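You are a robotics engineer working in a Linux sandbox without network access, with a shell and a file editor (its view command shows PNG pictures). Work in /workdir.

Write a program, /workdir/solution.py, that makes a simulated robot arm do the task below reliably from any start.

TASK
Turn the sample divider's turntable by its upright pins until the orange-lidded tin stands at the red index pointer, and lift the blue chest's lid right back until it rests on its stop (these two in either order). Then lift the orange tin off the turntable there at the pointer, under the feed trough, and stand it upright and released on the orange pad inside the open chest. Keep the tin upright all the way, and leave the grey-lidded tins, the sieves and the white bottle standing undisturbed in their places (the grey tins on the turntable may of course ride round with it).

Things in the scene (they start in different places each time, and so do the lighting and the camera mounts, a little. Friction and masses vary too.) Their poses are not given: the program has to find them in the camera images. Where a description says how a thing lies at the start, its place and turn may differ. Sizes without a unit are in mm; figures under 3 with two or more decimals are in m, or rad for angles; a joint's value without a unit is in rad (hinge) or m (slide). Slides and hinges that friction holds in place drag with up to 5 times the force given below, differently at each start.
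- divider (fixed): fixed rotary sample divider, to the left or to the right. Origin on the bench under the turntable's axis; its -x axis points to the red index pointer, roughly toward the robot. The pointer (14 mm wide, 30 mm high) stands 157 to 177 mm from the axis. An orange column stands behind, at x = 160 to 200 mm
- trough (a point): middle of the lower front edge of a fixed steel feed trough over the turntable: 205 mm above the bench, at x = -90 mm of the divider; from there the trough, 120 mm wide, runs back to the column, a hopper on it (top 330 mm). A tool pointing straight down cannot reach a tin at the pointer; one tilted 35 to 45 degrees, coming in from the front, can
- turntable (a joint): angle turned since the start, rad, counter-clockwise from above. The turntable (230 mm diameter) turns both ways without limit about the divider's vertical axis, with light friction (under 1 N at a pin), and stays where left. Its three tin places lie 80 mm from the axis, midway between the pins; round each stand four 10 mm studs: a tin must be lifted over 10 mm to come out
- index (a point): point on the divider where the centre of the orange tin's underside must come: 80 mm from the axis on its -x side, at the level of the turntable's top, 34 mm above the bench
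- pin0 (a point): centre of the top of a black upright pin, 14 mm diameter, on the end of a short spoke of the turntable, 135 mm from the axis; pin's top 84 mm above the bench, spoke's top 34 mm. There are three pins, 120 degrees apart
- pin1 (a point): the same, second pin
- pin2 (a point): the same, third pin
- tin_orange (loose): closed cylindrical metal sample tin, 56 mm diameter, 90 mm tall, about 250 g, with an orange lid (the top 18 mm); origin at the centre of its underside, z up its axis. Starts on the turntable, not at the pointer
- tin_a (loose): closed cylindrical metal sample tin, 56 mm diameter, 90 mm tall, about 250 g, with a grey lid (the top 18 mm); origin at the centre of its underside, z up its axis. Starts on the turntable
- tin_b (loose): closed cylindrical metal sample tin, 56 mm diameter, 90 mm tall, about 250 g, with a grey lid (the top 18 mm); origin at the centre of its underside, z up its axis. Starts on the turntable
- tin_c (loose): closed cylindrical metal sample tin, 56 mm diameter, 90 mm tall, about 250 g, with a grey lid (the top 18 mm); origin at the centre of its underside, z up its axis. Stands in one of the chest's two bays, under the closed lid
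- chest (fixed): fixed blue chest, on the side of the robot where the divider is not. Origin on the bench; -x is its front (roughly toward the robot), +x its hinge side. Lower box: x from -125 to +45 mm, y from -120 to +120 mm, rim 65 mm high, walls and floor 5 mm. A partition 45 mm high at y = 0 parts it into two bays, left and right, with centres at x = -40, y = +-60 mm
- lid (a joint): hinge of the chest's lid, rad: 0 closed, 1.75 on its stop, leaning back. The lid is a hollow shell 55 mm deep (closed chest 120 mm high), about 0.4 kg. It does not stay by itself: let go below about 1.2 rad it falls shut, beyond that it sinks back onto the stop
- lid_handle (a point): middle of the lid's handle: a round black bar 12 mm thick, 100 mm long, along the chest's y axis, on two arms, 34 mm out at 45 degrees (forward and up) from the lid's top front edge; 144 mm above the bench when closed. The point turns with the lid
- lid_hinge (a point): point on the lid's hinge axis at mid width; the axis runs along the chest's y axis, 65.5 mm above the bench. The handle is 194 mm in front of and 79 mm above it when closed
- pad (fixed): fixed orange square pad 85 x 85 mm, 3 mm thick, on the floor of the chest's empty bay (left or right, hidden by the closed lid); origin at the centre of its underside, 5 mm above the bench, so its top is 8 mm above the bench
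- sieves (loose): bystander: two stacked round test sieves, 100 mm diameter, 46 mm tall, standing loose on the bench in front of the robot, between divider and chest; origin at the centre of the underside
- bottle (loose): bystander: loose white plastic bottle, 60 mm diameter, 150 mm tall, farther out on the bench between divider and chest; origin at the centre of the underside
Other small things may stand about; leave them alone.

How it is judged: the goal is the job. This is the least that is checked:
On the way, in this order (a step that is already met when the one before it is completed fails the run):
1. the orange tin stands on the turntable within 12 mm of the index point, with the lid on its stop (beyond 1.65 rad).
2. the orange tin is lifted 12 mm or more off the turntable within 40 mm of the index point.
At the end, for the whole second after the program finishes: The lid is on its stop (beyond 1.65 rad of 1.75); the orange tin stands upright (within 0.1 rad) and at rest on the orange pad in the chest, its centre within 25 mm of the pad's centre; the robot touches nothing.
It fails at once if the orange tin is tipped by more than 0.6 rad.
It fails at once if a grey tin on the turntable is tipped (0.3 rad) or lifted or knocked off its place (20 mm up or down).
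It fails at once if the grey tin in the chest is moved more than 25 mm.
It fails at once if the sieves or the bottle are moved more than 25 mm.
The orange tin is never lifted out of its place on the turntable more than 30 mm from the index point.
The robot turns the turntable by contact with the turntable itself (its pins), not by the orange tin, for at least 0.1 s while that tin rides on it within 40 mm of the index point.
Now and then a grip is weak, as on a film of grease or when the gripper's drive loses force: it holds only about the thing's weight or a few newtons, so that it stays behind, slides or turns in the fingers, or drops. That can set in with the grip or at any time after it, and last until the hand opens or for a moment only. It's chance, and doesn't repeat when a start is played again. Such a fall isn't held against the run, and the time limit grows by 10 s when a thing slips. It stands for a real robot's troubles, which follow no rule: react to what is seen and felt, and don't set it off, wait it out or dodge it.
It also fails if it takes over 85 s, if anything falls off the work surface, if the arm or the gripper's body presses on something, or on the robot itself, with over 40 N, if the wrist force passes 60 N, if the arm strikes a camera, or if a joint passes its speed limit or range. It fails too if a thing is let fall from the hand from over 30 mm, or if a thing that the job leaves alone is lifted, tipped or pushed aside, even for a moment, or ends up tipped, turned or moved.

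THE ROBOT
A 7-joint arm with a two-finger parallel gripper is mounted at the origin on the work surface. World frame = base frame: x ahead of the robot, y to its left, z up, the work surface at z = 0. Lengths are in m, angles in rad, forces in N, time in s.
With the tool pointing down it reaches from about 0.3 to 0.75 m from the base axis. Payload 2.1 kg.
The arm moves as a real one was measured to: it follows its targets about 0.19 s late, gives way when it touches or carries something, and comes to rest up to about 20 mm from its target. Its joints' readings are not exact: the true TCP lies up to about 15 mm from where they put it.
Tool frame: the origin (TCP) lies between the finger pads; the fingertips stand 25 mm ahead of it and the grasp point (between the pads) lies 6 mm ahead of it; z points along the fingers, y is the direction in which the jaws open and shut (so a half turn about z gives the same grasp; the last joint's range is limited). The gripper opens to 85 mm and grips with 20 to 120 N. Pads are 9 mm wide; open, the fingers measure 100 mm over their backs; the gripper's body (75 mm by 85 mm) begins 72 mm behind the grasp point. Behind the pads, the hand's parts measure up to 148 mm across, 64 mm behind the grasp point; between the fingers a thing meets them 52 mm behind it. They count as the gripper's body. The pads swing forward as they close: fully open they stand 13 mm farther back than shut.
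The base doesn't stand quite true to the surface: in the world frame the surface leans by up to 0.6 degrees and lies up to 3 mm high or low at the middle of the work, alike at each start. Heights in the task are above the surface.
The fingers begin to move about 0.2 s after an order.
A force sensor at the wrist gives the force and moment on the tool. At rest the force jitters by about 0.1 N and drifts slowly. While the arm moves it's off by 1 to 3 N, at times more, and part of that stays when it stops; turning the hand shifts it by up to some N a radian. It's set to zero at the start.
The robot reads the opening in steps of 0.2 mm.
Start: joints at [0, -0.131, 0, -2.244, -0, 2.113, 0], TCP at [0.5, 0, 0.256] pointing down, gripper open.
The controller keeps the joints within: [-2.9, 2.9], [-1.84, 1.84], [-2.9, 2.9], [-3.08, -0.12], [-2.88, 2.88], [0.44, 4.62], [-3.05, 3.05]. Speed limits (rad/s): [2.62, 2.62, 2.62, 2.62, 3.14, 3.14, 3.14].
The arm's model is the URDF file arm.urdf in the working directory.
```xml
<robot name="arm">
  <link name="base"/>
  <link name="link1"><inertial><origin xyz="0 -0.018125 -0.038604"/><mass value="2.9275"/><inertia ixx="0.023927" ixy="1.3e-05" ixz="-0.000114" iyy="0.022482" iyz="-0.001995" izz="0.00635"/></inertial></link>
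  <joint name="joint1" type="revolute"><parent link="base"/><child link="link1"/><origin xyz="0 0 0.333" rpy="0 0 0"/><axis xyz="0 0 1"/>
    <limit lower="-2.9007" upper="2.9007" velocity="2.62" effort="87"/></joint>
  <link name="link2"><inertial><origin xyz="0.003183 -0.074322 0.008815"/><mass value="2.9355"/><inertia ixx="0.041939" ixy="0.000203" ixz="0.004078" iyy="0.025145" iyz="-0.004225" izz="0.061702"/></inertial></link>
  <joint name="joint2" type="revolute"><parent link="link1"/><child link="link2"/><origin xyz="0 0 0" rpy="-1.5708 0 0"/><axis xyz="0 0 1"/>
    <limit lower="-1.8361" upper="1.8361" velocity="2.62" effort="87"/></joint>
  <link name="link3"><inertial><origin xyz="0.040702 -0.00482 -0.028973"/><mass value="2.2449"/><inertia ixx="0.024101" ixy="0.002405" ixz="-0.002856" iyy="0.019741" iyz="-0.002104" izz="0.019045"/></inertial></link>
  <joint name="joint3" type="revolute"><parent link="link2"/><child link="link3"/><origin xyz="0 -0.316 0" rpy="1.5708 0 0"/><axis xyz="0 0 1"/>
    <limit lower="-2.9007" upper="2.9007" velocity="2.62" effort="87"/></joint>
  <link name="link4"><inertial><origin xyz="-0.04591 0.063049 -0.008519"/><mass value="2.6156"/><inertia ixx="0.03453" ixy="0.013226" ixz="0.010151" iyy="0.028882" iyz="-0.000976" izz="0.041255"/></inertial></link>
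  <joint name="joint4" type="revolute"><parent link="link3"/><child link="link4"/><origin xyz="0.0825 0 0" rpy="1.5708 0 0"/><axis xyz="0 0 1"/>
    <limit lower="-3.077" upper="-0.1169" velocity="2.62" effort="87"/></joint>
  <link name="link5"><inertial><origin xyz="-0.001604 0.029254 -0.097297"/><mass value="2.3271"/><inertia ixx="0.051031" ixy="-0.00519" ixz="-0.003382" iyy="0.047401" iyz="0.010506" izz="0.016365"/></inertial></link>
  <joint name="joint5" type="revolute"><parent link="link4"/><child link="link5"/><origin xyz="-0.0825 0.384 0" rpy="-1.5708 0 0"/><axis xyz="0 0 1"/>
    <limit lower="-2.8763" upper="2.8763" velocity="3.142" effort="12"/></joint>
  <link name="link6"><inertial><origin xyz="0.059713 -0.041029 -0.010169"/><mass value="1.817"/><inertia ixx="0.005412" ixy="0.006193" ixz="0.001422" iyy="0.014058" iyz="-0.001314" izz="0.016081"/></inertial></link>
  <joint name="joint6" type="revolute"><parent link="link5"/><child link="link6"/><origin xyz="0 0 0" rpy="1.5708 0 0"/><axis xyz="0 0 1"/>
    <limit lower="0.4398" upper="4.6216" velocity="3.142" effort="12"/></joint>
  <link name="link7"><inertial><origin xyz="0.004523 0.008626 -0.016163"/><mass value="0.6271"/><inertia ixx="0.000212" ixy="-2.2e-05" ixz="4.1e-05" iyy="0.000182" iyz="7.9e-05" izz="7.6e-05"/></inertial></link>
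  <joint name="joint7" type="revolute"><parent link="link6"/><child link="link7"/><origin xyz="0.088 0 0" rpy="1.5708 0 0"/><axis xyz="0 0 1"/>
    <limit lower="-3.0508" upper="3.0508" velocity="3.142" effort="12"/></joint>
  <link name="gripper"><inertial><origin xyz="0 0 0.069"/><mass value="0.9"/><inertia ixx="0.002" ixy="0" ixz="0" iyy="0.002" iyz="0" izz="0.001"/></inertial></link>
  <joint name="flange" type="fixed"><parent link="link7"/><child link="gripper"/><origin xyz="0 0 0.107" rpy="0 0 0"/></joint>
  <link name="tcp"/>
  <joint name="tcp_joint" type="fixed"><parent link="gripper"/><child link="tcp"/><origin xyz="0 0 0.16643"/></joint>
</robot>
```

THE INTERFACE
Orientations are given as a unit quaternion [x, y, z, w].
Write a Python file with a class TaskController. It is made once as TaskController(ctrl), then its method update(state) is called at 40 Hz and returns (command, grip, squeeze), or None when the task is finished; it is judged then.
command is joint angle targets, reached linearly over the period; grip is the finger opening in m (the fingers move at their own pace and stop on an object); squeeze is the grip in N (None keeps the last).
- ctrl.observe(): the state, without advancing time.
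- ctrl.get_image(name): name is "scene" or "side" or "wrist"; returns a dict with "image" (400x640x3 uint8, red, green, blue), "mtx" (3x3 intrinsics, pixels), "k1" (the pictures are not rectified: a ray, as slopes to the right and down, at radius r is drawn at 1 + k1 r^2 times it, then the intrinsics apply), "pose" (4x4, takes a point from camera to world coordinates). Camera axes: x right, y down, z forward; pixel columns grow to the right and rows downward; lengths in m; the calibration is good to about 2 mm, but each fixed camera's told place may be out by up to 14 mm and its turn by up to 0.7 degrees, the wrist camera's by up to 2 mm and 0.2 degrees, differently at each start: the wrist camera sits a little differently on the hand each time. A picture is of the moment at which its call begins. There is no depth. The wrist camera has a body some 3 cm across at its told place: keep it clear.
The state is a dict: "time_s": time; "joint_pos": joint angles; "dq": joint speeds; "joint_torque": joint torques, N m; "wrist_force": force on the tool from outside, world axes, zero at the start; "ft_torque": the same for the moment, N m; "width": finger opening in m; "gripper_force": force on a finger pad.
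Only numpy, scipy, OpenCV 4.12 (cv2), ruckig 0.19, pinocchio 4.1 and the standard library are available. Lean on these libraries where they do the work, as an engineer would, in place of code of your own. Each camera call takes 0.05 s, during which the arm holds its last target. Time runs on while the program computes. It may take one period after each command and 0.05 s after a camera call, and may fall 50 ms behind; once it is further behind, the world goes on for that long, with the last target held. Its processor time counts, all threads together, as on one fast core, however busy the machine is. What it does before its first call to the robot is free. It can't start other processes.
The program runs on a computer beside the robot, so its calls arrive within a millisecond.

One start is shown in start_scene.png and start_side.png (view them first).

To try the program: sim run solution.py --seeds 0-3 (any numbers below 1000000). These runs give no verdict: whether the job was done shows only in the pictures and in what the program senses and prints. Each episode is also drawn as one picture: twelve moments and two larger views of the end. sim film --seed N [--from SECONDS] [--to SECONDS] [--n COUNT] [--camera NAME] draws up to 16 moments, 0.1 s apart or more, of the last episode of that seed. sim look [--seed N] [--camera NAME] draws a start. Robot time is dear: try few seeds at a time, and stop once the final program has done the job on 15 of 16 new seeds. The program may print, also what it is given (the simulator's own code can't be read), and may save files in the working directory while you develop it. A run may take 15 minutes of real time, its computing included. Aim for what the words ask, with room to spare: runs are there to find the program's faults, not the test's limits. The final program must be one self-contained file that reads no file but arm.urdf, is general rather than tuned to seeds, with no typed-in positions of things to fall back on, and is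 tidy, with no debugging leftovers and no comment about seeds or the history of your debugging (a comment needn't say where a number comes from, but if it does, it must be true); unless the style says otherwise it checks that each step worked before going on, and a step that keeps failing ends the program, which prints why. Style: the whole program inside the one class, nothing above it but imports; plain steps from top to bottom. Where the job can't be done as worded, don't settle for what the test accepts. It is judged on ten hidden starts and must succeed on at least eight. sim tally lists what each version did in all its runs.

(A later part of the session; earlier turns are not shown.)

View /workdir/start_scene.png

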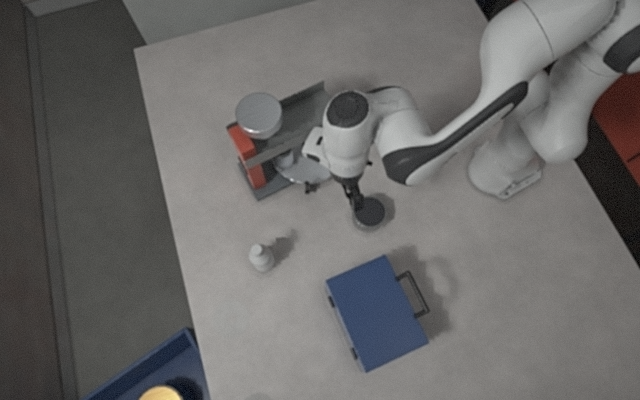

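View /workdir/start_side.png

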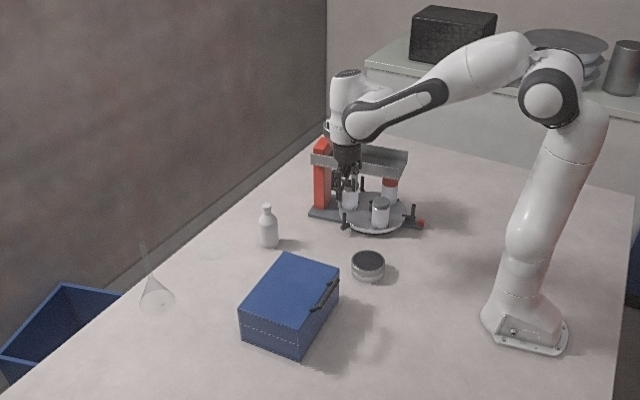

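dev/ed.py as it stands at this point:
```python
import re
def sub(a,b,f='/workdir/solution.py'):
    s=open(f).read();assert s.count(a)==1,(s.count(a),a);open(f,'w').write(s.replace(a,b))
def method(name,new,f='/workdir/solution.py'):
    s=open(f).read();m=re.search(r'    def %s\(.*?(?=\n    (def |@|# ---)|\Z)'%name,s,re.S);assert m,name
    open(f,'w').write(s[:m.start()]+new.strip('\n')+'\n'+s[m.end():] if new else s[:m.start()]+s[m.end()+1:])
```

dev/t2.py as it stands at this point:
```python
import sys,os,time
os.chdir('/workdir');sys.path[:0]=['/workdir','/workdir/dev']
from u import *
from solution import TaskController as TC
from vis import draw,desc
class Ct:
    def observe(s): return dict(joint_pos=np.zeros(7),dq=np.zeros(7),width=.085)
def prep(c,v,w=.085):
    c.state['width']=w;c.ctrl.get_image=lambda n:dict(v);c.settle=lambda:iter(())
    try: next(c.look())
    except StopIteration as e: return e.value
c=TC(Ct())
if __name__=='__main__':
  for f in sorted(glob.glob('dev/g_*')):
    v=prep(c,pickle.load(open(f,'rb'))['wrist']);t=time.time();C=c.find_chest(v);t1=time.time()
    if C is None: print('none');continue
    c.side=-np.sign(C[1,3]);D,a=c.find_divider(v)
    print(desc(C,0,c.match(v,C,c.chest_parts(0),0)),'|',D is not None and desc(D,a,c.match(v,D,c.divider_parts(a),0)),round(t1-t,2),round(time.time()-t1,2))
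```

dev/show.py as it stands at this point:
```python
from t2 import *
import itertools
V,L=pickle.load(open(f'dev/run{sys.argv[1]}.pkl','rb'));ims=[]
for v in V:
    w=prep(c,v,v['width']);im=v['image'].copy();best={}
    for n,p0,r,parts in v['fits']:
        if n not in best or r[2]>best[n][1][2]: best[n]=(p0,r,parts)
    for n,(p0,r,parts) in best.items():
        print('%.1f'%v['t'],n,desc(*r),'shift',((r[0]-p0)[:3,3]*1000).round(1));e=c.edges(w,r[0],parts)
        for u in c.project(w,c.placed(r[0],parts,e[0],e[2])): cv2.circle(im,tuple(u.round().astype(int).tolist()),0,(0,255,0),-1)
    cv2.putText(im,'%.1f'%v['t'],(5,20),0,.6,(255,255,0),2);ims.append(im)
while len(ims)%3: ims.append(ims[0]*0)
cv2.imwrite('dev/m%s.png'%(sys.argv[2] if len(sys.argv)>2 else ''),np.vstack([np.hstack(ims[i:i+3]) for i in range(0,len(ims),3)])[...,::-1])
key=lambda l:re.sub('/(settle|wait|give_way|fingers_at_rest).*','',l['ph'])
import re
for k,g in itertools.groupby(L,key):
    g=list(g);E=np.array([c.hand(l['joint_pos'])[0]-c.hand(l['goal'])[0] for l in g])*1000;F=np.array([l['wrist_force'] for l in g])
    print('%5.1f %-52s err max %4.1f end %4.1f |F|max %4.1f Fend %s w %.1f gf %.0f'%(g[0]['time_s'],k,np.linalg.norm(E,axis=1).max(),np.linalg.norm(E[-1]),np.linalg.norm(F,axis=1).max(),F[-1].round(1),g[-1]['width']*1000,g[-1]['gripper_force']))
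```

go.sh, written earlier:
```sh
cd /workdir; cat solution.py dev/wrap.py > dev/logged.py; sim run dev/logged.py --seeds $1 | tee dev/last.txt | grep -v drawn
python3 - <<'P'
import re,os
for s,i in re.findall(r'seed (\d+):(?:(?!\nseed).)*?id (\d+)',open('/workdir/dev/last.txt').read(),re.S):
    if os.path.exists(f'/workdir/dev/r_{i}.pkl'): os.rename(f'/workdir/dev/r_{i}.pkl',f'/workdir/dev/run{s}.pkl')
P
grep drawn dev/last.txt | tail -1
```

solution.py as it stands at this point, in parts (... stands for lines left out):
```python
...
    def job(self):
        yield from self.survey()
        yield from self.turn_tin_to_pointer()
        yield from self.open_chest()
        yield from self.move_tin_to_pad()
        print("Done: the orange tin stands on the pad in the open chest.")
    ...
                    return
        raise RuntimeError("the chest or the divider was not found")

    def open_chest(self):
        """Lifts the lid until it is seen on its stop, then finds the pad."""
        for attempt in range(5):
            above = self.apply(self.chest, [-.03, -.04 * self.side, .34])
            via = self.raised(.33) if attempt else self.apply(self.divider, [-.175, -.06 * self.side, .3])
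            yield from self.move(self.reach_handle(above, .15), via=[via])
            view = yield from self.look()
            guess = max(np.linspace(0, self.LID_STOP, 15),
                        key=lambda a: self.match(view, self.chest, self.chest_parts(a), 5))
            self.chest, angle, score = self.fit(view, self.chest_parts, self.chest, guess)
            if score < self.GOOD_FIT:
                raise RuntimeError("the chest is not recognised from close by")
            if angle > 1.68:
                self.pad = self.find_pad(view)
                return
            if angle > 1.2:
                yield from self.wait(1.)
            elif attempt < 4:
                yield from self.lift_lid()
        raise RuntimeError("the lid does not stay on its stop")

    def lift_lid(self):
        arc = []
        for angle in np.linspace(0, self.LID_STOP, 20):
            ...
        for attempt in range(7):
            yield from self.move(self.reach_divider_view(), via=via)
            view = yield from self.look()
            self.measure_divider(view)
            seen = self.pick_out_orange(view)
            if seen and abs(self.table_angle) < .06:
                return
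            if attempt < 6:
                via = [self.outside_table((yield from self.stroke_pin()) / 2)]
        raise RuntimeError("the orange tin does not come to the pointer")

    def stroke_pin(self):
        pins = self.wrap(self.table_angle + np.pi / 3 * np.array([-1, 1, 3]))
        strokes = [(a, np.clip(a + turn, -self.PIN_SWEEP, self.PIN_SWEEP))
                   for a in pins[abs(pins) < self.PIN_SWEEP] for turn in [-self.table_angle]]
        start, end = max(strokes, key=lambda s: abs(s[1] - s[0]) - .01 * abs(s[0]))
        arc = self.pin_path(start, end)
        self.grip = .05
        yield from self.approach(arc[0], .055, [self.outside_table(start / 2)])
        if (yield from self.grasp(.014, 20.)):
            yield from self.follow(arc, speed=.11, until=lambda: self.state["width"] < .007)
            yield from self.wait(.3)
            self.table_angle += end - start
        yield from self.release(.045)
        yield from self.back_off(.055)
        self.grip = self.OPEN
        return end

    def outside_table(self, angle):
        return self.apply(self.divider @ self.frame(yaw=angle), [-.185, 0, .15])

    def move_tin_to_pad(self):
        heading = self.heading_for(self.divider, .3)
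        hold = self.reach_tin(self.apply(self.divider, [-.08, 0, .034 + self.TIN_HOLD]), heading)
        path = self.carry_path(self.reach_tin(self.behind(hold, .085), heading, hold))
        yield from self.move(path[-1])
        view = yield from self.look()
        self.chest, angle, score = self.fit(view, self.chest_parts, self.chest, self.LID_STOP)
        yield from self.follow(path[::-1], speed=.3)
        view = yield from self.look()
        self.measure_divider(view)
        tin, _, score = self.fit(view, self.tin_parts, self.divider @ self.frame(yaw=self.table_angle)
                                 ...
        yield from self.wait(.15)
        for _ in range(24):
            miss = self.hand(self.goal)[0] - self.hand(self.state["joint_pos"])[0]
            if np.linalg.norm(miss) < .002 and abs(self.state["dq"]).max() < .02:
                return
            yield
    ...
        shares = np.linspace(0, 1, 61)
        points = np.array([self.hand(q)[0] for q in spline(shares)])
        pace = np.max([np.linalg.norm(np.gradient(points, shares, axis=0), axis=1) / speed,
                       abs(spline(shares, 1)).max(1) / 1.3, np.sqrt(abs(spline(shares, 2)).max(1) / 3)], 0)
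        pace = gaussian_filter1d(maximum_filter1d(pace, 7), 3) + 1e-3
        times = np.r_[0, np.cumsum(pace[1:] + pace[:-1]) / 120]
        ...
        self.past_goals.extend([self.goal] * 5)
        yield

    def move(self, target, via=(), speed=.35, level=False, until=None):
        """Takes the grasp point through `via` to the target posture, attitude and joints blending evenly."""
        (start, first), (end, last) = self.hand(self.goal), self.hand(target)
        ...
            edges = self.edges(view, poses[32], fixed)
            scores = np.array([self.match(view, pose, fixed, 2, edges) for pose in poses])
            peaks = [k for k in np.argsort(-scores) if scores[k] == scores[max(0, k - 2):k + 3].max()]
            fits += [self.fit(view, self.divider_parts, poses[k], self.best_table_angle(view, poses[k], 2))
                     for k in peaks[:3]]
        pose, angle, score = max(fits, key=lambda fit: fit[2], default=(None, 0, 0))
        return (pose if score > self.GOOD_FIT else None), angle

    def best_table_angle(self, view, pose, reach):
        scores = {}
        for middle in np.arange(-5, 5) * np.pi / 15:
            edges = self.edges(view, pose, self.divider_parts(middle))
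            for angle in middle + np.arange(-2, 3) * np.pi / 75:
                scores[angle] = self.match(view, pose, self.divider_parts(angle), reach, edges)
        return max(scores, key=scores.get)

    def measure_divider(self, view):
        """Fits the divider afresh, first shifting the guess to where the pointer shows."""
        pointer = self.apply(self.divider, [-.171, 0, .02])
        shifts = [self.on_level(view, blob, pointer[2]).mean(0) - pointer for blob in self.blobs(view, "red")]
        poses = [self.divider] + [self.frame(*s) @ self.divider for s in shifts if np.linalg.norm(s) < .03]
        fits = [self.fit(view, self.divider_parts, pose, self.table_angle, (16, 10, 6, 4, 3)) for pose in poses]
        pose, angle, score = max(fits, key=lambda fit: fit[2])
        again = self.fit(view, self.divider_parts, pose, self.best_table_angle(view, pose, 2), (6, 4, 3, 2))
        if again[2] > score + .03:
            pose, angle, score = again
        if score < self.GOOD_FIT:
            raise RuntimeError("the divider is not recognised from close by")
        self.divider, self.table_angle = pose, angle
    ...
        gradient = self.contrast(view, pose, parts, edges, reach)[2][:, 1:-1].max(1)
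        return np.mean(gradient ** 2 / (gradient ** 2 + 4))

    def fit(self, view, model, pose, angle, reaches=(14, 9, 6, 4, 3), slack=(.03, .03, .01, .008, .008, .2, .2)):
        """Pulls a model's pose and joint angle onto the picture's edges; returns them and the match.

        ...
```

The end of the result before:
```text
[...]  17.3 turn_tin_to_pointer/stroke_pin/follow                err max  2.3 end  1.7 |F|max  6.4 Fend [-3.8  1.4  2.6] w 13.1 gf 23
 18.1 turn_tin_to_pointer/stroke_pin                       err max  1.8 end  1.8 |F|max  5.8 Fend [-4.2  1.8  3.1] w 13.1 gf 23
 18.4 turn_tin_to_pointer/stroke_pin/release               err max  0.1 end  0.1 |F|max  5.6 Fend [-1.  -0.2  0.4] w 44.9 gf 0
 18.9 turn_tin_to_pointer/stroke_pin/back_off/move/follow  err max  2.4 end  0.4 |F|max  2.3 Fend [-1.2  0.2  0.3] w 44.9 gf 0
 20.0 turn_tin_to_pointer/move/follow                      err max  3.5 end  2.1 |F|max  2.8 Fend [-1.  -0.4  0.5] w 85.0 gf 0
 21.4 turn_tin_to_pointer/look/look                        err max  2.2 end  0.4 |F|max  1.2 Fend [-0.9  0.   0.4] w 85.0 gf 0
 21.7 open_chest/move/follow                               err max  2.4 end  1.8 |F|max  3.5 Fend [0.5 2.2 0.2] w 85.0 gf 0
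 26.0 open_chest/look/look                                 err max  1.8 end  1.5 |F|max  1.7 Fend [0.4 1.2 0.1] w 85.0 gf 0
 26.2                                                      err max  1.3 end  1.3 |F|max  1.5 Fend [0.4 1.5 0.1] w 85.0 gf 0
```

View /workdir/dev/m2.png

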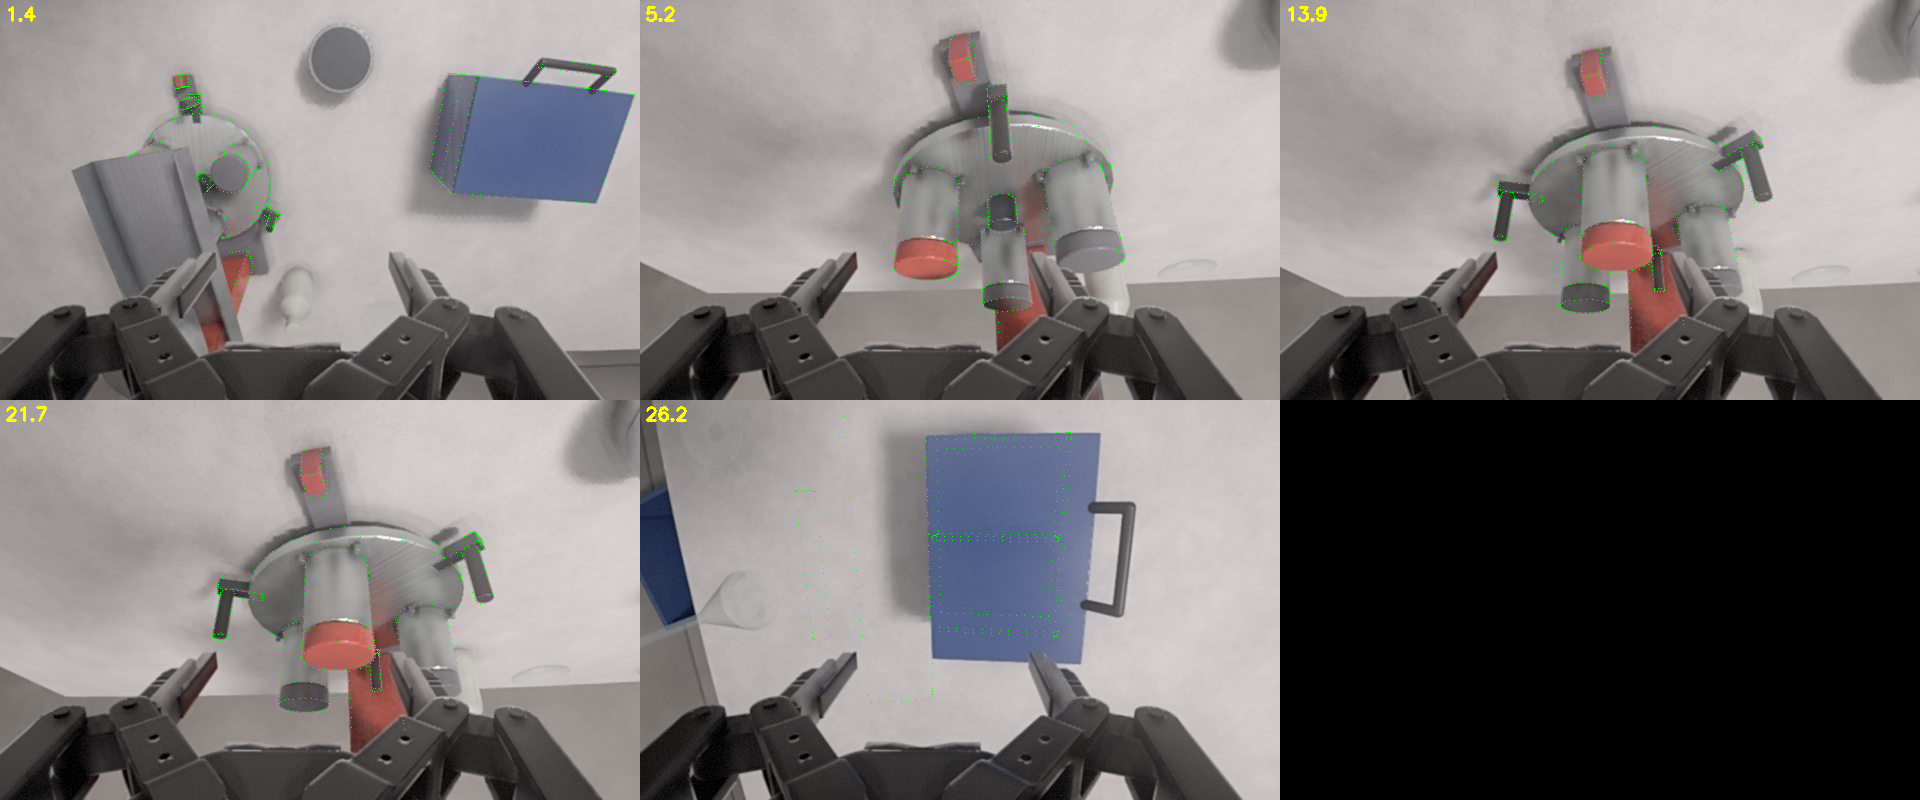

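```bash
cd /workdir; cat > dev/e3.py <<'E'
from ed import *
method('measure_divider','''
    def measure_divider(self, view):
        """Fits the divider afresh; if the turntable is not as expected, its angle is searched for."""
        pose, angle, score = self.refit(view, self.divider_parts, self.divider, self.table_angle)
        if score < self.GOOD_FIT + .15:
            pose = self.refit(view, lambda _: self.divider_parts(0)[:5], self.divider, 0)[0]
            pose, angle, score = self.fit(view, self.divider_parts, pose, self.best_table_angle(view, pose))
        if score < self.GOOD_FIT:
            raise RuntimeError("the divider is not recognised from close by")
        self.divider, self.table_angle = pose, angle
''')
sub("self.best_table_angle(view, poses[k], 2)","self.best_table_angle(view, poses[k])")
sub("best_table_angle(self, view, pose, reach)","best_table_angle(self, view, pose)")
sub("self.divider_parts(angle), reach, edges)","self.divider_parts(angle), 2, edges)")
sub("slack=(.03, .03, .01, .008, .008, .2, .2)","slack=(.03, .03, .015, .015, .015, .2, .2)")
sub("""    def fit(self,""",'''    def refit(self, view, model, pose, angle):
        """Like fit, for a guess that may be some 30 mm out: the best shifts across the view start it."""
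        parts = model(angle)
        edges = self.edges(view, pose, parts)
        steps = np.linspace(-.033, .033, 15)
        guesses = [self.frame(*view["pose"][:3, :2] @ (right, down)) @ pose for right in steps for down in steps]
        guesses.sort(key=lambda guess: -self.match(view, guess, parts, 3, edges))
        return max((self.fit(view, model, guess, angle) for guess in guesses[:3]), key=lambda fit: fit[2])

    def fit(self,''')
method('open_chest','''
    def open_chest(self):
        """Lifts the lid until it is seen on its stop, then finds the pad."""
        via = self.apply(self.divider, [-.175, -.06 * self.side, .3])
        for attempt in range(6):
            above = self.apply(self.chest, [-.03, -.04 * self.side, .34])
            yield from self.move(self.reach_handle(above, .15), via=[via])
            view = yield from self.look()
            shut, _, shut_score = self.refit(view, lambda _: self.chest_parts(0), self.chest, 0)
            opened, angle, open_score = self.refit(view, self.chest_parts, self.chest, self.LID_STOP)
            if open_score > max(shut_score, self.GOOD_FIT) and angle > 1.69:
                self.chest = opened
                self.pad = self.find_pad(view)
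                return
            if shut_score > max(open_score, self.GOOD_FIT) and attempt < 5:
                self.chest = shut
                yield from self.lift_lid()
            else:
                yield from self.wait(1.)
            via = self.raised(.33)
        raise RuntimeError("the lid is not seen on its stop")
''')
method('stroke_pin','''
    def stroke_pin(self):
        """Takes the pin that brings tin 0 nearest to the pointer; returns where the hand left it."""
        pins = self.wrap(self.table_angle + np.pi / 3 * np.array([-1, 1, 3]))
        strokes = [(a, np.clip(a - self.table_angle, -self.PIN_SWEEP, self.PIN_SWEEP))
                   for a in pins[abs(pins) < self.PIN_SWEEP]]
        start, end = max(strokes, key=lambda s: abs(s[1] - s[0]) - .01 * abs(s[0]))
        arc = self.pin_path(start, end)
        self.grip = .05
        yield from self.approach(arc[0], .055, [self.outside_table(start / 2)])
        if (yield from self.grasp(.014, 20.)):
            slipped = yield from self.follow(arc, speed=.13, until=lambda: self.state["width"] < .007)
            self.table_angle += end - start
            if not slipped and abs(self.table_angle) < .01:
                view = yield from self.look()
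                _, rest, score = self.refit(view, self.divider_parts, self.divider, 0)
                if score > self.GOOD_FIT and .02 < abs(rest) < .2:
                    yield from self.follow(self.pin_path(end, end - rest), speed=.04)
            yield from self.settle()
        yield from self.release(.045)
        yield from self.back_off(.055)
        self.grip = self.OPEN
        return end
''')
sub("""            if np.linalg.norm(miss) < .002 and abs""","""            if (self.yielding or np.linalg.norm(miss) < .0025) and abs""")
sub(".max(1) / 1.3, np.sqrt(abs(spline(shares, 2)).max(1) / 3)]",".max(1) / 1.6, np.sqrt(abs(spline(shares, 2)).max(1) / 5)]")
sub("via=(), speed=.35,","via=(), speed=.45,")
sub("self.chest, angle, score = self.fit(view, self.chest_parts, self.chest, self.LID_STOP)","self.chest, angle, score = self.refit(view, self.chest_parts, self.chest, self.LID_STOP)")
E
cd dev; python3 e3.py; cd ..; cat > dev/t3.py <<'E'
from t2 import *
V,L=pickle.load(open('dev/run0.pkl','rb'));v=prep(c,V[0]);c.side=1;c.divider,c.table_angle=c.find_divider(v);v=prep(c,V[1]);t=time.time();c.measure_divider(v);print(desc(c.divider,c.table_angle,c.match(v,c.divider,c.divider_parts(c.table_angle),0)),time.time()-t,c.pick_out_orange(v),c.table_angle)
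V,L=pickle.load(open('dev/run1.pkl','rb'));C=c.find_chest(prep(c,V[0]));v=prep(c,V[-1])
print(desc(*c.refit(v,lambda _:c.chest_parts(0),C,0)),desc(*c.refit(v,c.chest_parts,C,1.75)))
E
python3 dev/t3.py && bash dev/go.sh 0-1; python3 dev/show.py 0; python3 dev/show.py 1 2
```

```text
[520.8 264.    1.1] rpy [ 0.012 -0.001 -0.205] ang -0.749 score 0.71 0.5635683536529541 True -0.7491020305804872
[521.3 342.5   3.7] rpy [-0.007 -0.015 -0.077] ang 0.000 score 0.78 [532.4 331.9   7.4] rpy [-0.009 -0.014 -0.078] ang 1.710 score 0.18
seed 0: ran (49.26 s, 1.88 s of it while the program computed)
  peaks (forces smoothed over 0.04 s; joint_speed as a share of its limit): {'wrist_N': 12.32, 'joint_speed': 0.61}
  printed:
    id 1799218215079596550
    Done: the orange tin stands on the pad in the open chest.
seed 1: ran (56.6 s, 2.58 s of it while the program computed)
  peaks (forces smoothed over 0.04 s; joint_speed as a share of its limit): {'wrist_N': 20.25, 'joint_speed': 0.56}
  printed:
    id 1799218215478890910
    Done: the orange tin stands on the pad in the open chest.
2 run
seed 1 drawn, picture: /workdir/pics/film_20_1.png
1.4 <lambda> [ 517.1 -241.9   12.2] rpy [-0.009 -0.004  0.045] ang 0.000 score 0.80 shift [-4.4 -0.8 12.2]
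1.4 divider_parts [550.  241.8  -0.9] rpy [-0.004 -0.018 -0.231] ang -0.750 score 0.69 shift [-0.3 -1.3 -0.9]
4.5 divider_parts [520.9 264.    1.1] rpy [ 0.013 -0.002 -0.205] ang -0.749 score 0.72 shift [-19.5   0.   10. ]
9.4 divider_parts [521.8 260.    4.5] rpy [ 0.012 -0.003 -0.212] ang -0.054 score 0.70 shift [ 1.  -3.9  3.4]
13.8 divider_parts [519.5 264.7   0.5] rpy [ 0.025  0.01  -0.199] ang 0.006 score 0.72 shift [-1.4  0.7 -0.6]
17.2 <lambda> [ 517.9 -246.2    6.8] rpy [-0.014 -0.006  0.048] ang 0.000 score 0.85 shift [ 0.7  0.2 -6.6]
17.2 chest_parts [ 530.6 -266.9   10.3] rpy [-0.009 -0.006  0.056] ang 1.823 score 0.19 shift [ -0.8   1.6 -11.1]
27.2 <lambda> [ 551.4 -260.     4.1] rpy [-0.014 -0.003  0.054] ang 0.000 score 0.46 shift [  0.7   2.8 -12.1]
27.2 chest_parts [ 518.9 -247.    10.3] rpy [-0.022 -0.001  0.051] ang 1.715 score 0.75 shift [0.9 3.8 2.3]
29.4 chest_parts [ 520.7 -221.7   11.7] rpy [-0.006 -0.015  0.075] ang 1.659 score 0.74 shift [-3.6 -2.5  1.4]
34.1 divider_parts [529.2 261.9  10.6] rpy [ 0.029 -0.014 -0.215] ang 0.007 score 0.72 shift [ 2.5 -3.2 -2. ]
34.1 tin_parts [453.6 277.9  41.6] rpy [ 0.029 -0.014 -0.207] ang 0.000 score 0.84 shift [ 3.4  0.3 -1.8]
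  0.0 survey/move/follow                                   err max  4.3 end  2.8 |F|max  3.1 Fend [-0.2  0.1  0.3] w 85.0 gf 0
  1.1 survey/look/look                                     err max  3.2 end  1.4 |F|max  0.4 Fend [-0.   0.4 -0.2] w 85.0 gf 0
  1.4 turn_tin_to_pointer/move/follow                      err max  3.2 end  2.5 |F|max  2.9 Fend [ 0.2  0.2 -0.5] w 85.0 gf 0
  4.3 turn_tin_to_pointer/look/look                        err max  2.4 end  2.4 |F|max  0.7 Fend [-0.4  0.2  0.3] w 85.0 gf 0
  4.5 turn_tin_to_pointer/stroke_pin/approach/move/follow  err max  3.3 end  0.4 |F|max  3.0 Fend [-0.4 -0.1 -0.3] w 49.9 gf 0
  7.1 turn_tin_to_pointer/stroke_pin/grasp                 err max  0.5 end  0.4 |F|max  3.7 Fend [ 2.1  1.  -2.3] w 13.1 gf 23
  7.9 turn_tin_to_pointer/stroke_pin/follow                err max  6.6 end  6.2 |F|max 10.3 Fend [-7.4 -2.5  6. ] w 13.1 gf 24
  9.3 turn_tin_to_pointer/stroke_pin/look/look             err max  6.3 end  6.3 |F|max 10.7 Fend [-7.9 -3.1  6.4] w 13.1 gf 24
  9.4 turn_tin_to_pointer/stroke_pin/follow                err max  7.6 end  5.4 |F|max 11.1 Fend [-7.7 -4.4  6.6] w 13.1 gf 24
 10.5 turn_tin_to_pointer/stroke_pin                       err max  5.5 end  5.5 |F|max 11.1 Fend [-7.5 -4.4  6.8] w 13.1 gf 24
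 10.6 turn_tin_to_pointer/stroke_pin/release               err max  0.2 end  0.1 |F|max 11.1 Fend [-1.2 -0.2 -0.1] w 44.9 gf 0
 11.2 turn_tin_to_pointer/stroke_pin/back_off/move/follow  err max  1.5 end  0.5 |F|max  1.9 Fend [-0.7  0.4  0.1] w 44.9 gf 0
 12.3 turn_tin_to_pointer/move/follow                      err max  5.4 end  3.3 |F|max  3.5 Fend [-0.2  0.9 -0.1] w 85.0 gf 0
 13.5 turn_tin_to_pointer/look/look                        err max  3.3 end  0.6 |F|max  1.0 Fend [-0.9  0.1  0.3] w 85.0 gf 0
 13.8 open_chest/move/follow                               err max  3.4 end  1.8 |F|max  5.0 Fend [ 1.9 -3.   0.4] w 85.0 gf 0
 17.1 open_chest/look/look                                 err max  1.9 end  1.7 |F|max  2.5 Fend [ 1.6 -1.9  0.4] w 85.0 gf 0
 17.2 open_chest/lift_lid/approach/move/follow             err max  2.5 end  0.3 |F|max  4.2 Fend [ 1.2 -2.2  0.5] w 44.9 gf 0
 19.9 open_chest/lift_lid/grasp                            err max  2.3 end  1.5 |F|max 26.6 Fend [ 3.5 -0.3  4. ] w 10.0 gf 34
 20.6 open_chest/lift_lid/follow                           err max 10.6 end 10.6 |F|max  9.9 Fend [0.4 6.4 1.5] w 10.0 gf 34
 23.9 open_chest/lift_lid                                  err max 10.6 end 10.6 |F|max  6.8 Fend [-0.1  6.5  1.3] w 10.0 gf 34
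 24.2 open_chest/lift_lid/release                          err max  0.7 end  0.6 |F|max  6.7 Fend [ 1.2 -1.9  0.3] w 36.0 gf 0
 24.7 open_chest/lift_lid/back_off/move/follow             err max  1.6 end  0.8 |F|max  3.9 Fend [ 1.5 -1.9  0.4] w 36.0 gf 0
 25.8 open_chest/move/follow                               err max  3.6 end  1.9 |F|max  6.5 Fend [ 1.4 -2.7  0.5] w 85.0 gf 0
 27.0 open_chest/look/look                                 err max  1.8 end  1.7 |F|max  2.8 Fend [ 1.5 -2.   0.4] w 85.0 gf 0
 27.2 move_tin_to_pad/move/follow                          err max  2.8 end  2.1 |F|max  4.5 Fend [ 0.2 -0.5 -0.4] w 85.0 gf 0
 29.2 move_tin_to_pad/look/look                            err max  2.0 end  1.5 |F|max  0.9 Fend [ 0.6 -0.2  0.7] w 85.0 gf 0
 29.4 move_tin_to_pad/follow                               err max  2.0 end  1.7 |F|max  2.6 Fend [0.  0.3 0.2] w 85.0 gf 0
 34.0 move_tin_to_pad/look/look                            err max  1.6 end  1.0 |F|max  0.7 Fend [-0.1 -0.   0.5] w 85.0 gf 0
 34.1 move_tin_to_pad/move/follow                          err max  2.4 end  0.6 |F|max  1.7 Fend [-0.2  0.   0. ] w 85.0 gf 0
 35.7 move_tin_to_pad/grasp                                err max  0.9 end  0.9 |F|max  6.2 Fend [-0.3  0.   1.3] w 53.6 gf 74
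 36.4 move_tin_to_pad/move/follow                          err max  5.8 end  1.3 |F|max  3.3 Fend [ 0.  0. -2.] w 53.6 gf 74
 37.4 move_tin_to_pad/look/look                            err max  1.4 end  1.4 |F|max  2.8 Fend [ 0.1 -0.  -2.3] w 53.6 gf 74
 37.5 move_tin_to_pad/follow                               err max  2.9 end  1.0 |F|max  4.0 Fend [ 0.1 -0.2 -2.2] w 53.6 gf 74
 43.0 move_tin_to_pad/look/look                            err max  1.0 end  1.0 |F|max  2.6 Fend [ 0.5 -0.1 -2.2] w 53.6 gf 74
 43.2 move_tin_to_pad/move/follow                          err max  1.8 end  0.8 |F|max  3.7 Fend [-0.1  0.1 -2.6] w 53.6 gf 74
 44.7 move_tin_to_pad                                      err max  0.8 end  0.7 |F|max  2.8 Fend [-0.   0.  -2.3] w 53.6 gf 74
 44.9 move_tin_to_pad/move/follow                          err max  2.2 end  2.2 |F|max  2.7 Fend [-0.7  0.7  0.3] w 53.6 gf 74
 46.0 move_tin_to_pad/release                              err max  2.2 end  2.2 |F|max  3.2 Fend [0.1 0.1 0.4] w 71.9 gf 0
 46.4 move_tin_to_pad/move/follow                          err max  2.9 end  1.1 |F|max  1.5 Fend [ 0.1 -0.1  0.6] w 71.9 gf 0
 47.8 move_tin_to_pad/look/look                            err max  0.9 end  0.8 |F|max  0.4 Fend [0.1 0.2 0. ] w 71.9 gf 0
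 47.9                                                      err max  0.8 end  0.8 |F|max  0.3 Fend [0.2 0.  0.3] w 71.9 gf 0
1.4 <lambda> [535.8 323.6  -1.2] rpy [-0.007 -0.013 -0.078] ang 0.000 score 0.79 shift [ 0.1 -8.1 -1.2]
1.4 divider_parts [ 577.7 -203.1    9.7] rpy [-0.008 -0.007  0.149] ang 0.890 score 0.61 shift [-1.   5.8  9.7]
4.8 divider_parts [ 569.4 -196.6    4.9] rpy [-0.002  0.004  0.148] ang 0.911 score 0.70 shift [-4.3 -3.3  3.2]
9.7 divider_parts [ 569.6 -191.4   12.3] rpy [-0.002  0.003  0.206] ang 0.017 score 0.60 shift [-0.  11.   4.2]
13.2 divider_parts [ 568.5 -197.     4.7] rpy [-0.004  0.009  0.145] ang 0.065 score 0.73 shift [-3.4 -0.2 -4.2]
17.5 divider_parts [ 570.3 -193.6    9.8] rpy [-0.005  0.006  0.127] ang 0.062 score 0.65 shift [1.8 3.4 5.1]
21.8 divider_parts [ 568.3 -197.     4.6] rpy [-0.004  0.01   0.145] ang -0.010 score 0.73 shift [-2.7  0.2 -4.1]
25.6 <lambda> [521.4 342.4   3.8] rpy [-0.008 -0.016 -0.078] ang 0.000 score 0.79 shift [-1.2 -0.5  1.9]
25.6 chest_parts [532.7 331.6   7. ] rpy [-0.01  -0.015 -0.078] ang 1.695 score 0.18 shift [1.3 3.1 7.6]
35.4 <lambda> [554.1 352.1   7. ] rpy [-0.008 -0.017 -0.077] ang 0.000 score 0.31 shift [-0.2  3.1 -3.8]
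35.4 chest_parts [522.9 343.3   6.7] rpy [-0.003 -0.019 -0.076] ang 1.722 score 0.64 shift [ 1.3 -3.7  1.7]
37.6 chest_parts [519.4 343.5  11.3] rpy [ 0.005 -0.018 -0.064] ang 1.691 score 0.60 shift [-2.3 -4.5  4.6]
42.1 divider_parts [ 575.2 -183.1   11.8] rpy [ 0.007 -0.017  0.162] ang -0.010 score 0.72 shift [ 1.5  4.8 -0.9]
42.1 tin_parts [ 497.5 -195.7   43. ] rpy [ 0.008 -0.017  0.156] ang 0.000 score 0.76 shift [ 1.9 -0.2 -1.4]
  0.0 survey/move/follow                                   err max  4.3 end  2.8 |F|max  2.6 Fend [-0.2  0.   0.4] w 85.0 gf 0
  1.1 survey/look/look                                     err max  3.2 end  1.1 |F|max  0.4 Fend [0.2 0.1 0.2] w 85.0 gf 0
  1.4 turn_tin_to_pointer/move/follow                      err max  3.0 end  2.2 |F|max  4.1 Fend [-0.8  0.4 -0.3] w 85.0 gf 0
  4.6 turn_tin_to_pointer/look/look                        err max  2.6 end  2.5 |F|max  1.3 Fend [-0.8  0.3  0.2] w 85.0 gf 0
  4.8 turn_tin_to_pointer/stroke_pin/approach/move/follow  err max  2.7 end  0.3 |F|max  2.3 Fend [-1.1  0.3 -0.1] w 49.9 gf 0
  7.2 turn_tin_to_pointer/stroke_pin/grasp                 err max  0.4 end  0.4 |F|max  6.6 Fend [-0.3 -0.2 -0.7] w 12.9 gf 22
  7.9 turn_tin_to_pointer/stroke_pin/follow                err max  8.2 end  6.4 |F|max 12.5 Fend [-9.2  4.1  7.4] w 12.9 gf 23
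  9.5 turn_tin_to_pointer/stroke_pin/look/look             err max  6.5 end  6.5 |F|max 12.1 Fend [-8.9  3.2  6.6] w 12.9 gf 23
  9.7 turn_tin_to_pointer/stroke_pin                       err max  6.5 end  6.5 |F|max 11.6 Fend [-9.   3.2  6.5] w 12.9 gf 23
 10.0 turn_tin_to_pointer/stroke_pin/release               err max  0.2 end  0.2 |F|max 11.7 Fend [-1.   0.   0.4] w 44.9 gf 0
 10.6 turn_tin_to_pointer/stroke_pin/back_off/move/follow  err max  1.6 end  0.5 |F|max  1.9 Fend [-1.  -0.1  0.2] w 44.9 gf 0
 11.7 turn_tin_to_pointer/move/follow                      err max  4.9 end  2.6 |F|max  3.2 Fend [-0.2 -0.6  0.3] w 85.0 gf 0
 12.9 turn_tin_to_pointer/look/look                        err max  2.6 end  0.8 |F|max  1.2 Fend [-1.   0.2  0.5] w 85.0 gf 0
 13.2 turn_tin_to_pointer/stroke_pin/approach/move/follow  err max  4.1 end  0.5 |F|max  3.9 Fend [-1.5  0.1 -0.2] w 49.9 gf 0
 15.9 turn_tin_to_pointer/stroke_pin/grasp                 err max  2.2 end  2.1 |F|max  7.3 Fend [-4.3  2.9  4.2] w 13.1 gf 23
 16.6 turn_tin_to_pointer/stroke_pin/follow                err max  2.3 end  1.7 |F|max  6.4 Fend [-3.6  1.2  2.7] w 13.1 gf 23
 17.3 turn_tin_to_pointer/stroke_pin/look/look             err max  1.7 end  1.7 |F|max  5.7 Fend [-4.2  2.   3.3] w 13.1 gf 23
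 17.5 turn_tin_to_pointer/stroke_pin/follow                err max  3.3 end  3.3 |F|max  7.1 Fend [-5.7  1.7  3.5] w 13.1 gf 23
 18.4 turn_tin_to_pointer/stroke_pin                       err max  3.4 end  3.3 |F|max  7.1 Fend [-5.7  1.9  3.6] w 13.1 gf 23
 18.6 turn_tin_to_pointer/stroke_pin/release               err max  0.1 end  0.1 |F|max  6.9 Fend [-1.  -0.3  0.5] w 44.9 gf 0
 19.2 turn_tin_to_pointer/stroke_pin/back_off/move/follow  err max  2.5 end  0.5 |F|max  2.3 Fend [-1.2  0.2  0.2] w 44.9 gf 0
 20.3 turn_tin_to_pointer/move/follow                      err max  6.1 end  2.6 |F|max  4.5 Fend [-0.7 -0.4 -0.2] w 85.0 gf 0
 21.5 turn_tin_to_pointer/look/look                        err max  2.6 end  0.9 |F|max  1.3 Fend [-1.2 -0.1  0.5] w 85.0 gf 0
 21.8 open_chest/move/follow                               err max  4.1 end  2.1 |F|max  4.4 Fend [ 0.2  2.7 -0.1] w 85.0 gf 0
 25.4 open_chest/look/look                                 err max  2.1 end  1.9 |F|max  2.3 Fend [ 0.3  1.4 -0.2] w 85.0 gf 0
 25.6 open_chest/lift_lid/approach/move/follow             err max  2.5 end  0.6 |F|max  3.5 Fend [0.4 1.8 0.2] w 44.9 gf 0
 28.2 open_chest/lift_lid/grasp                            err max 10.4 end  9.7 |F|max 31.6 Fend [-13.9  -0.9   3.7] w 10.0 gf 34
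 28.9 open_chest/lift_lid/follow                           err max 12.2 end 10.4 |F|max 26.9 Fend [-8.5  3.3  5.6] w 10.0 gf 30
 32.1 open_chest/lift_lid                                  err max 10.5 end 10.5 |F|max 10.7 Fend [-8.5  3.6  5.1] w 10.0 gf 30
 32.4 open_chest/lift_lid/release                          err max  0.5 end  0.5 |F|max 10.6 Fend [0.1 1.7 0.6] w 36.0 gf 0
 33.0 open_chest/lift_lid/back_off/move/follow             err max  1.9 end  1.1 |F|max  2.9 Fend [0.  1.4 0.5] w 36.0 gf 0
 34.0 open_chest/move/follow                               err max  4.5 end  2.8 |F|max  4.4 Fend [-0.9  1.4  0.1] w 85.0 gf 0
 35.2 open_chest/look/look                                 err max  2.5 end  1.5 |F|max  1.9 Fend [0.3 1.8 0.4] w 85.0 gf 0
 35.4 move_tin_to_pad/move/follow                          err max  2.8 end  1.6 |F|max  3.5 Fend [-0.6  0.5  0.2] w 85.0 gf 0
 37.5 move_tin_to_pad/look/look                            err max  1.6 end  1.6 |F|max  0.9 Fend [-0.4  0.2  0.6] w 85.0 gf 0
 37.6 move_tin_to_pad/follow                               err max  1.8 end  1.0 |F|max  2.8 Fend [-0.8 -0.1  0.5] w 85.0 gf 0
 42.0 move_tin_to_pad/look/look                            err max  1.0 end  0.9 |F|max  1.1 Fend [-1.   0.2  0.5] w 85.0 gf 0
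 42.1 move_tin_to_pad/move/follow                          err max  1.6 end  1.1 |F|max  2.3 Fend [-1.1  0.2  0.1] w 85.0 gf 0
 43.7 move_tin_to_pad/grasp                                err max  1.2 end  0.7 |F|max  3.4 Fend [-0.5  0.4  0.1] w 53.4 gf 75
 44.4 move_tin_to_pad/move/follow                          err max  5.1 end  0.5 |F|max  3.3 Fend [-0.8  0.  -2. ] w 53.4 gf 75
 45.4 move_tin_to_pad/look/look                            err max  0.7 end  0.6 |F|max  2.8 Fend [-0.8  0.  -2.2] w 53.4 gf 75
 45.5 move_tin_to_pad/follow                               err max  2.5 end  1.0 |F|max  3.8 Fend [-0.4  0.2 -2.3] w 53.2 gf 82
 50.7 move_tin_to_pad/look/look                            err max  1.0 end  1.0 |F|max  2.4 Fend [-0.4 -0.2 -2.1] w 53.2 gf 82
 50.8 move_tin_to_pad/move/follow                          err max  1.7 end  0.8 |F|max  3.7 Fend [-0.9 -0.2 -2.5] w 53.2 gf 82
 52.4 move_tin_to_pad                                      err max  0.8 end  0.8 |F|max  2.6 Fend [-0.8 -0.1 -2.1] w 53.2 gf 82
 52.5 move_tin_to_pad/move/follow                          err max  1.0 end  0.1 |F|max  2.7 Fend [-0.8 -0.  -1.8] w 53.2 gf 82
 53.3 move_tin_to_pad/release                              err max  3.6 end  3.6 |F|max  3.5 Fend [-0.9  0.1  0.5] w 71.9 gf 0
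 53.8 move_tin_to_pad/move/follow                          err max  4.0 end  0.9 |F|max  1.9 Fend [-0.8  0.3  0.6] w 71.9 gf 0
 55.1 move_tin_to_pad/look/look                            err max  0.8 end  0.7 |F|max  1.1 Fend [-0.9 -0.  -0.1] w 71.9 gf 0
 55.2                                                      err max  0.7 end  0.7 |F|max  0.9 Fend [-0.8  0.2  0.2] w 71.9 gf 0
```

View /workdir/dev/m.png

View /workdir/pics/film_20_1.png

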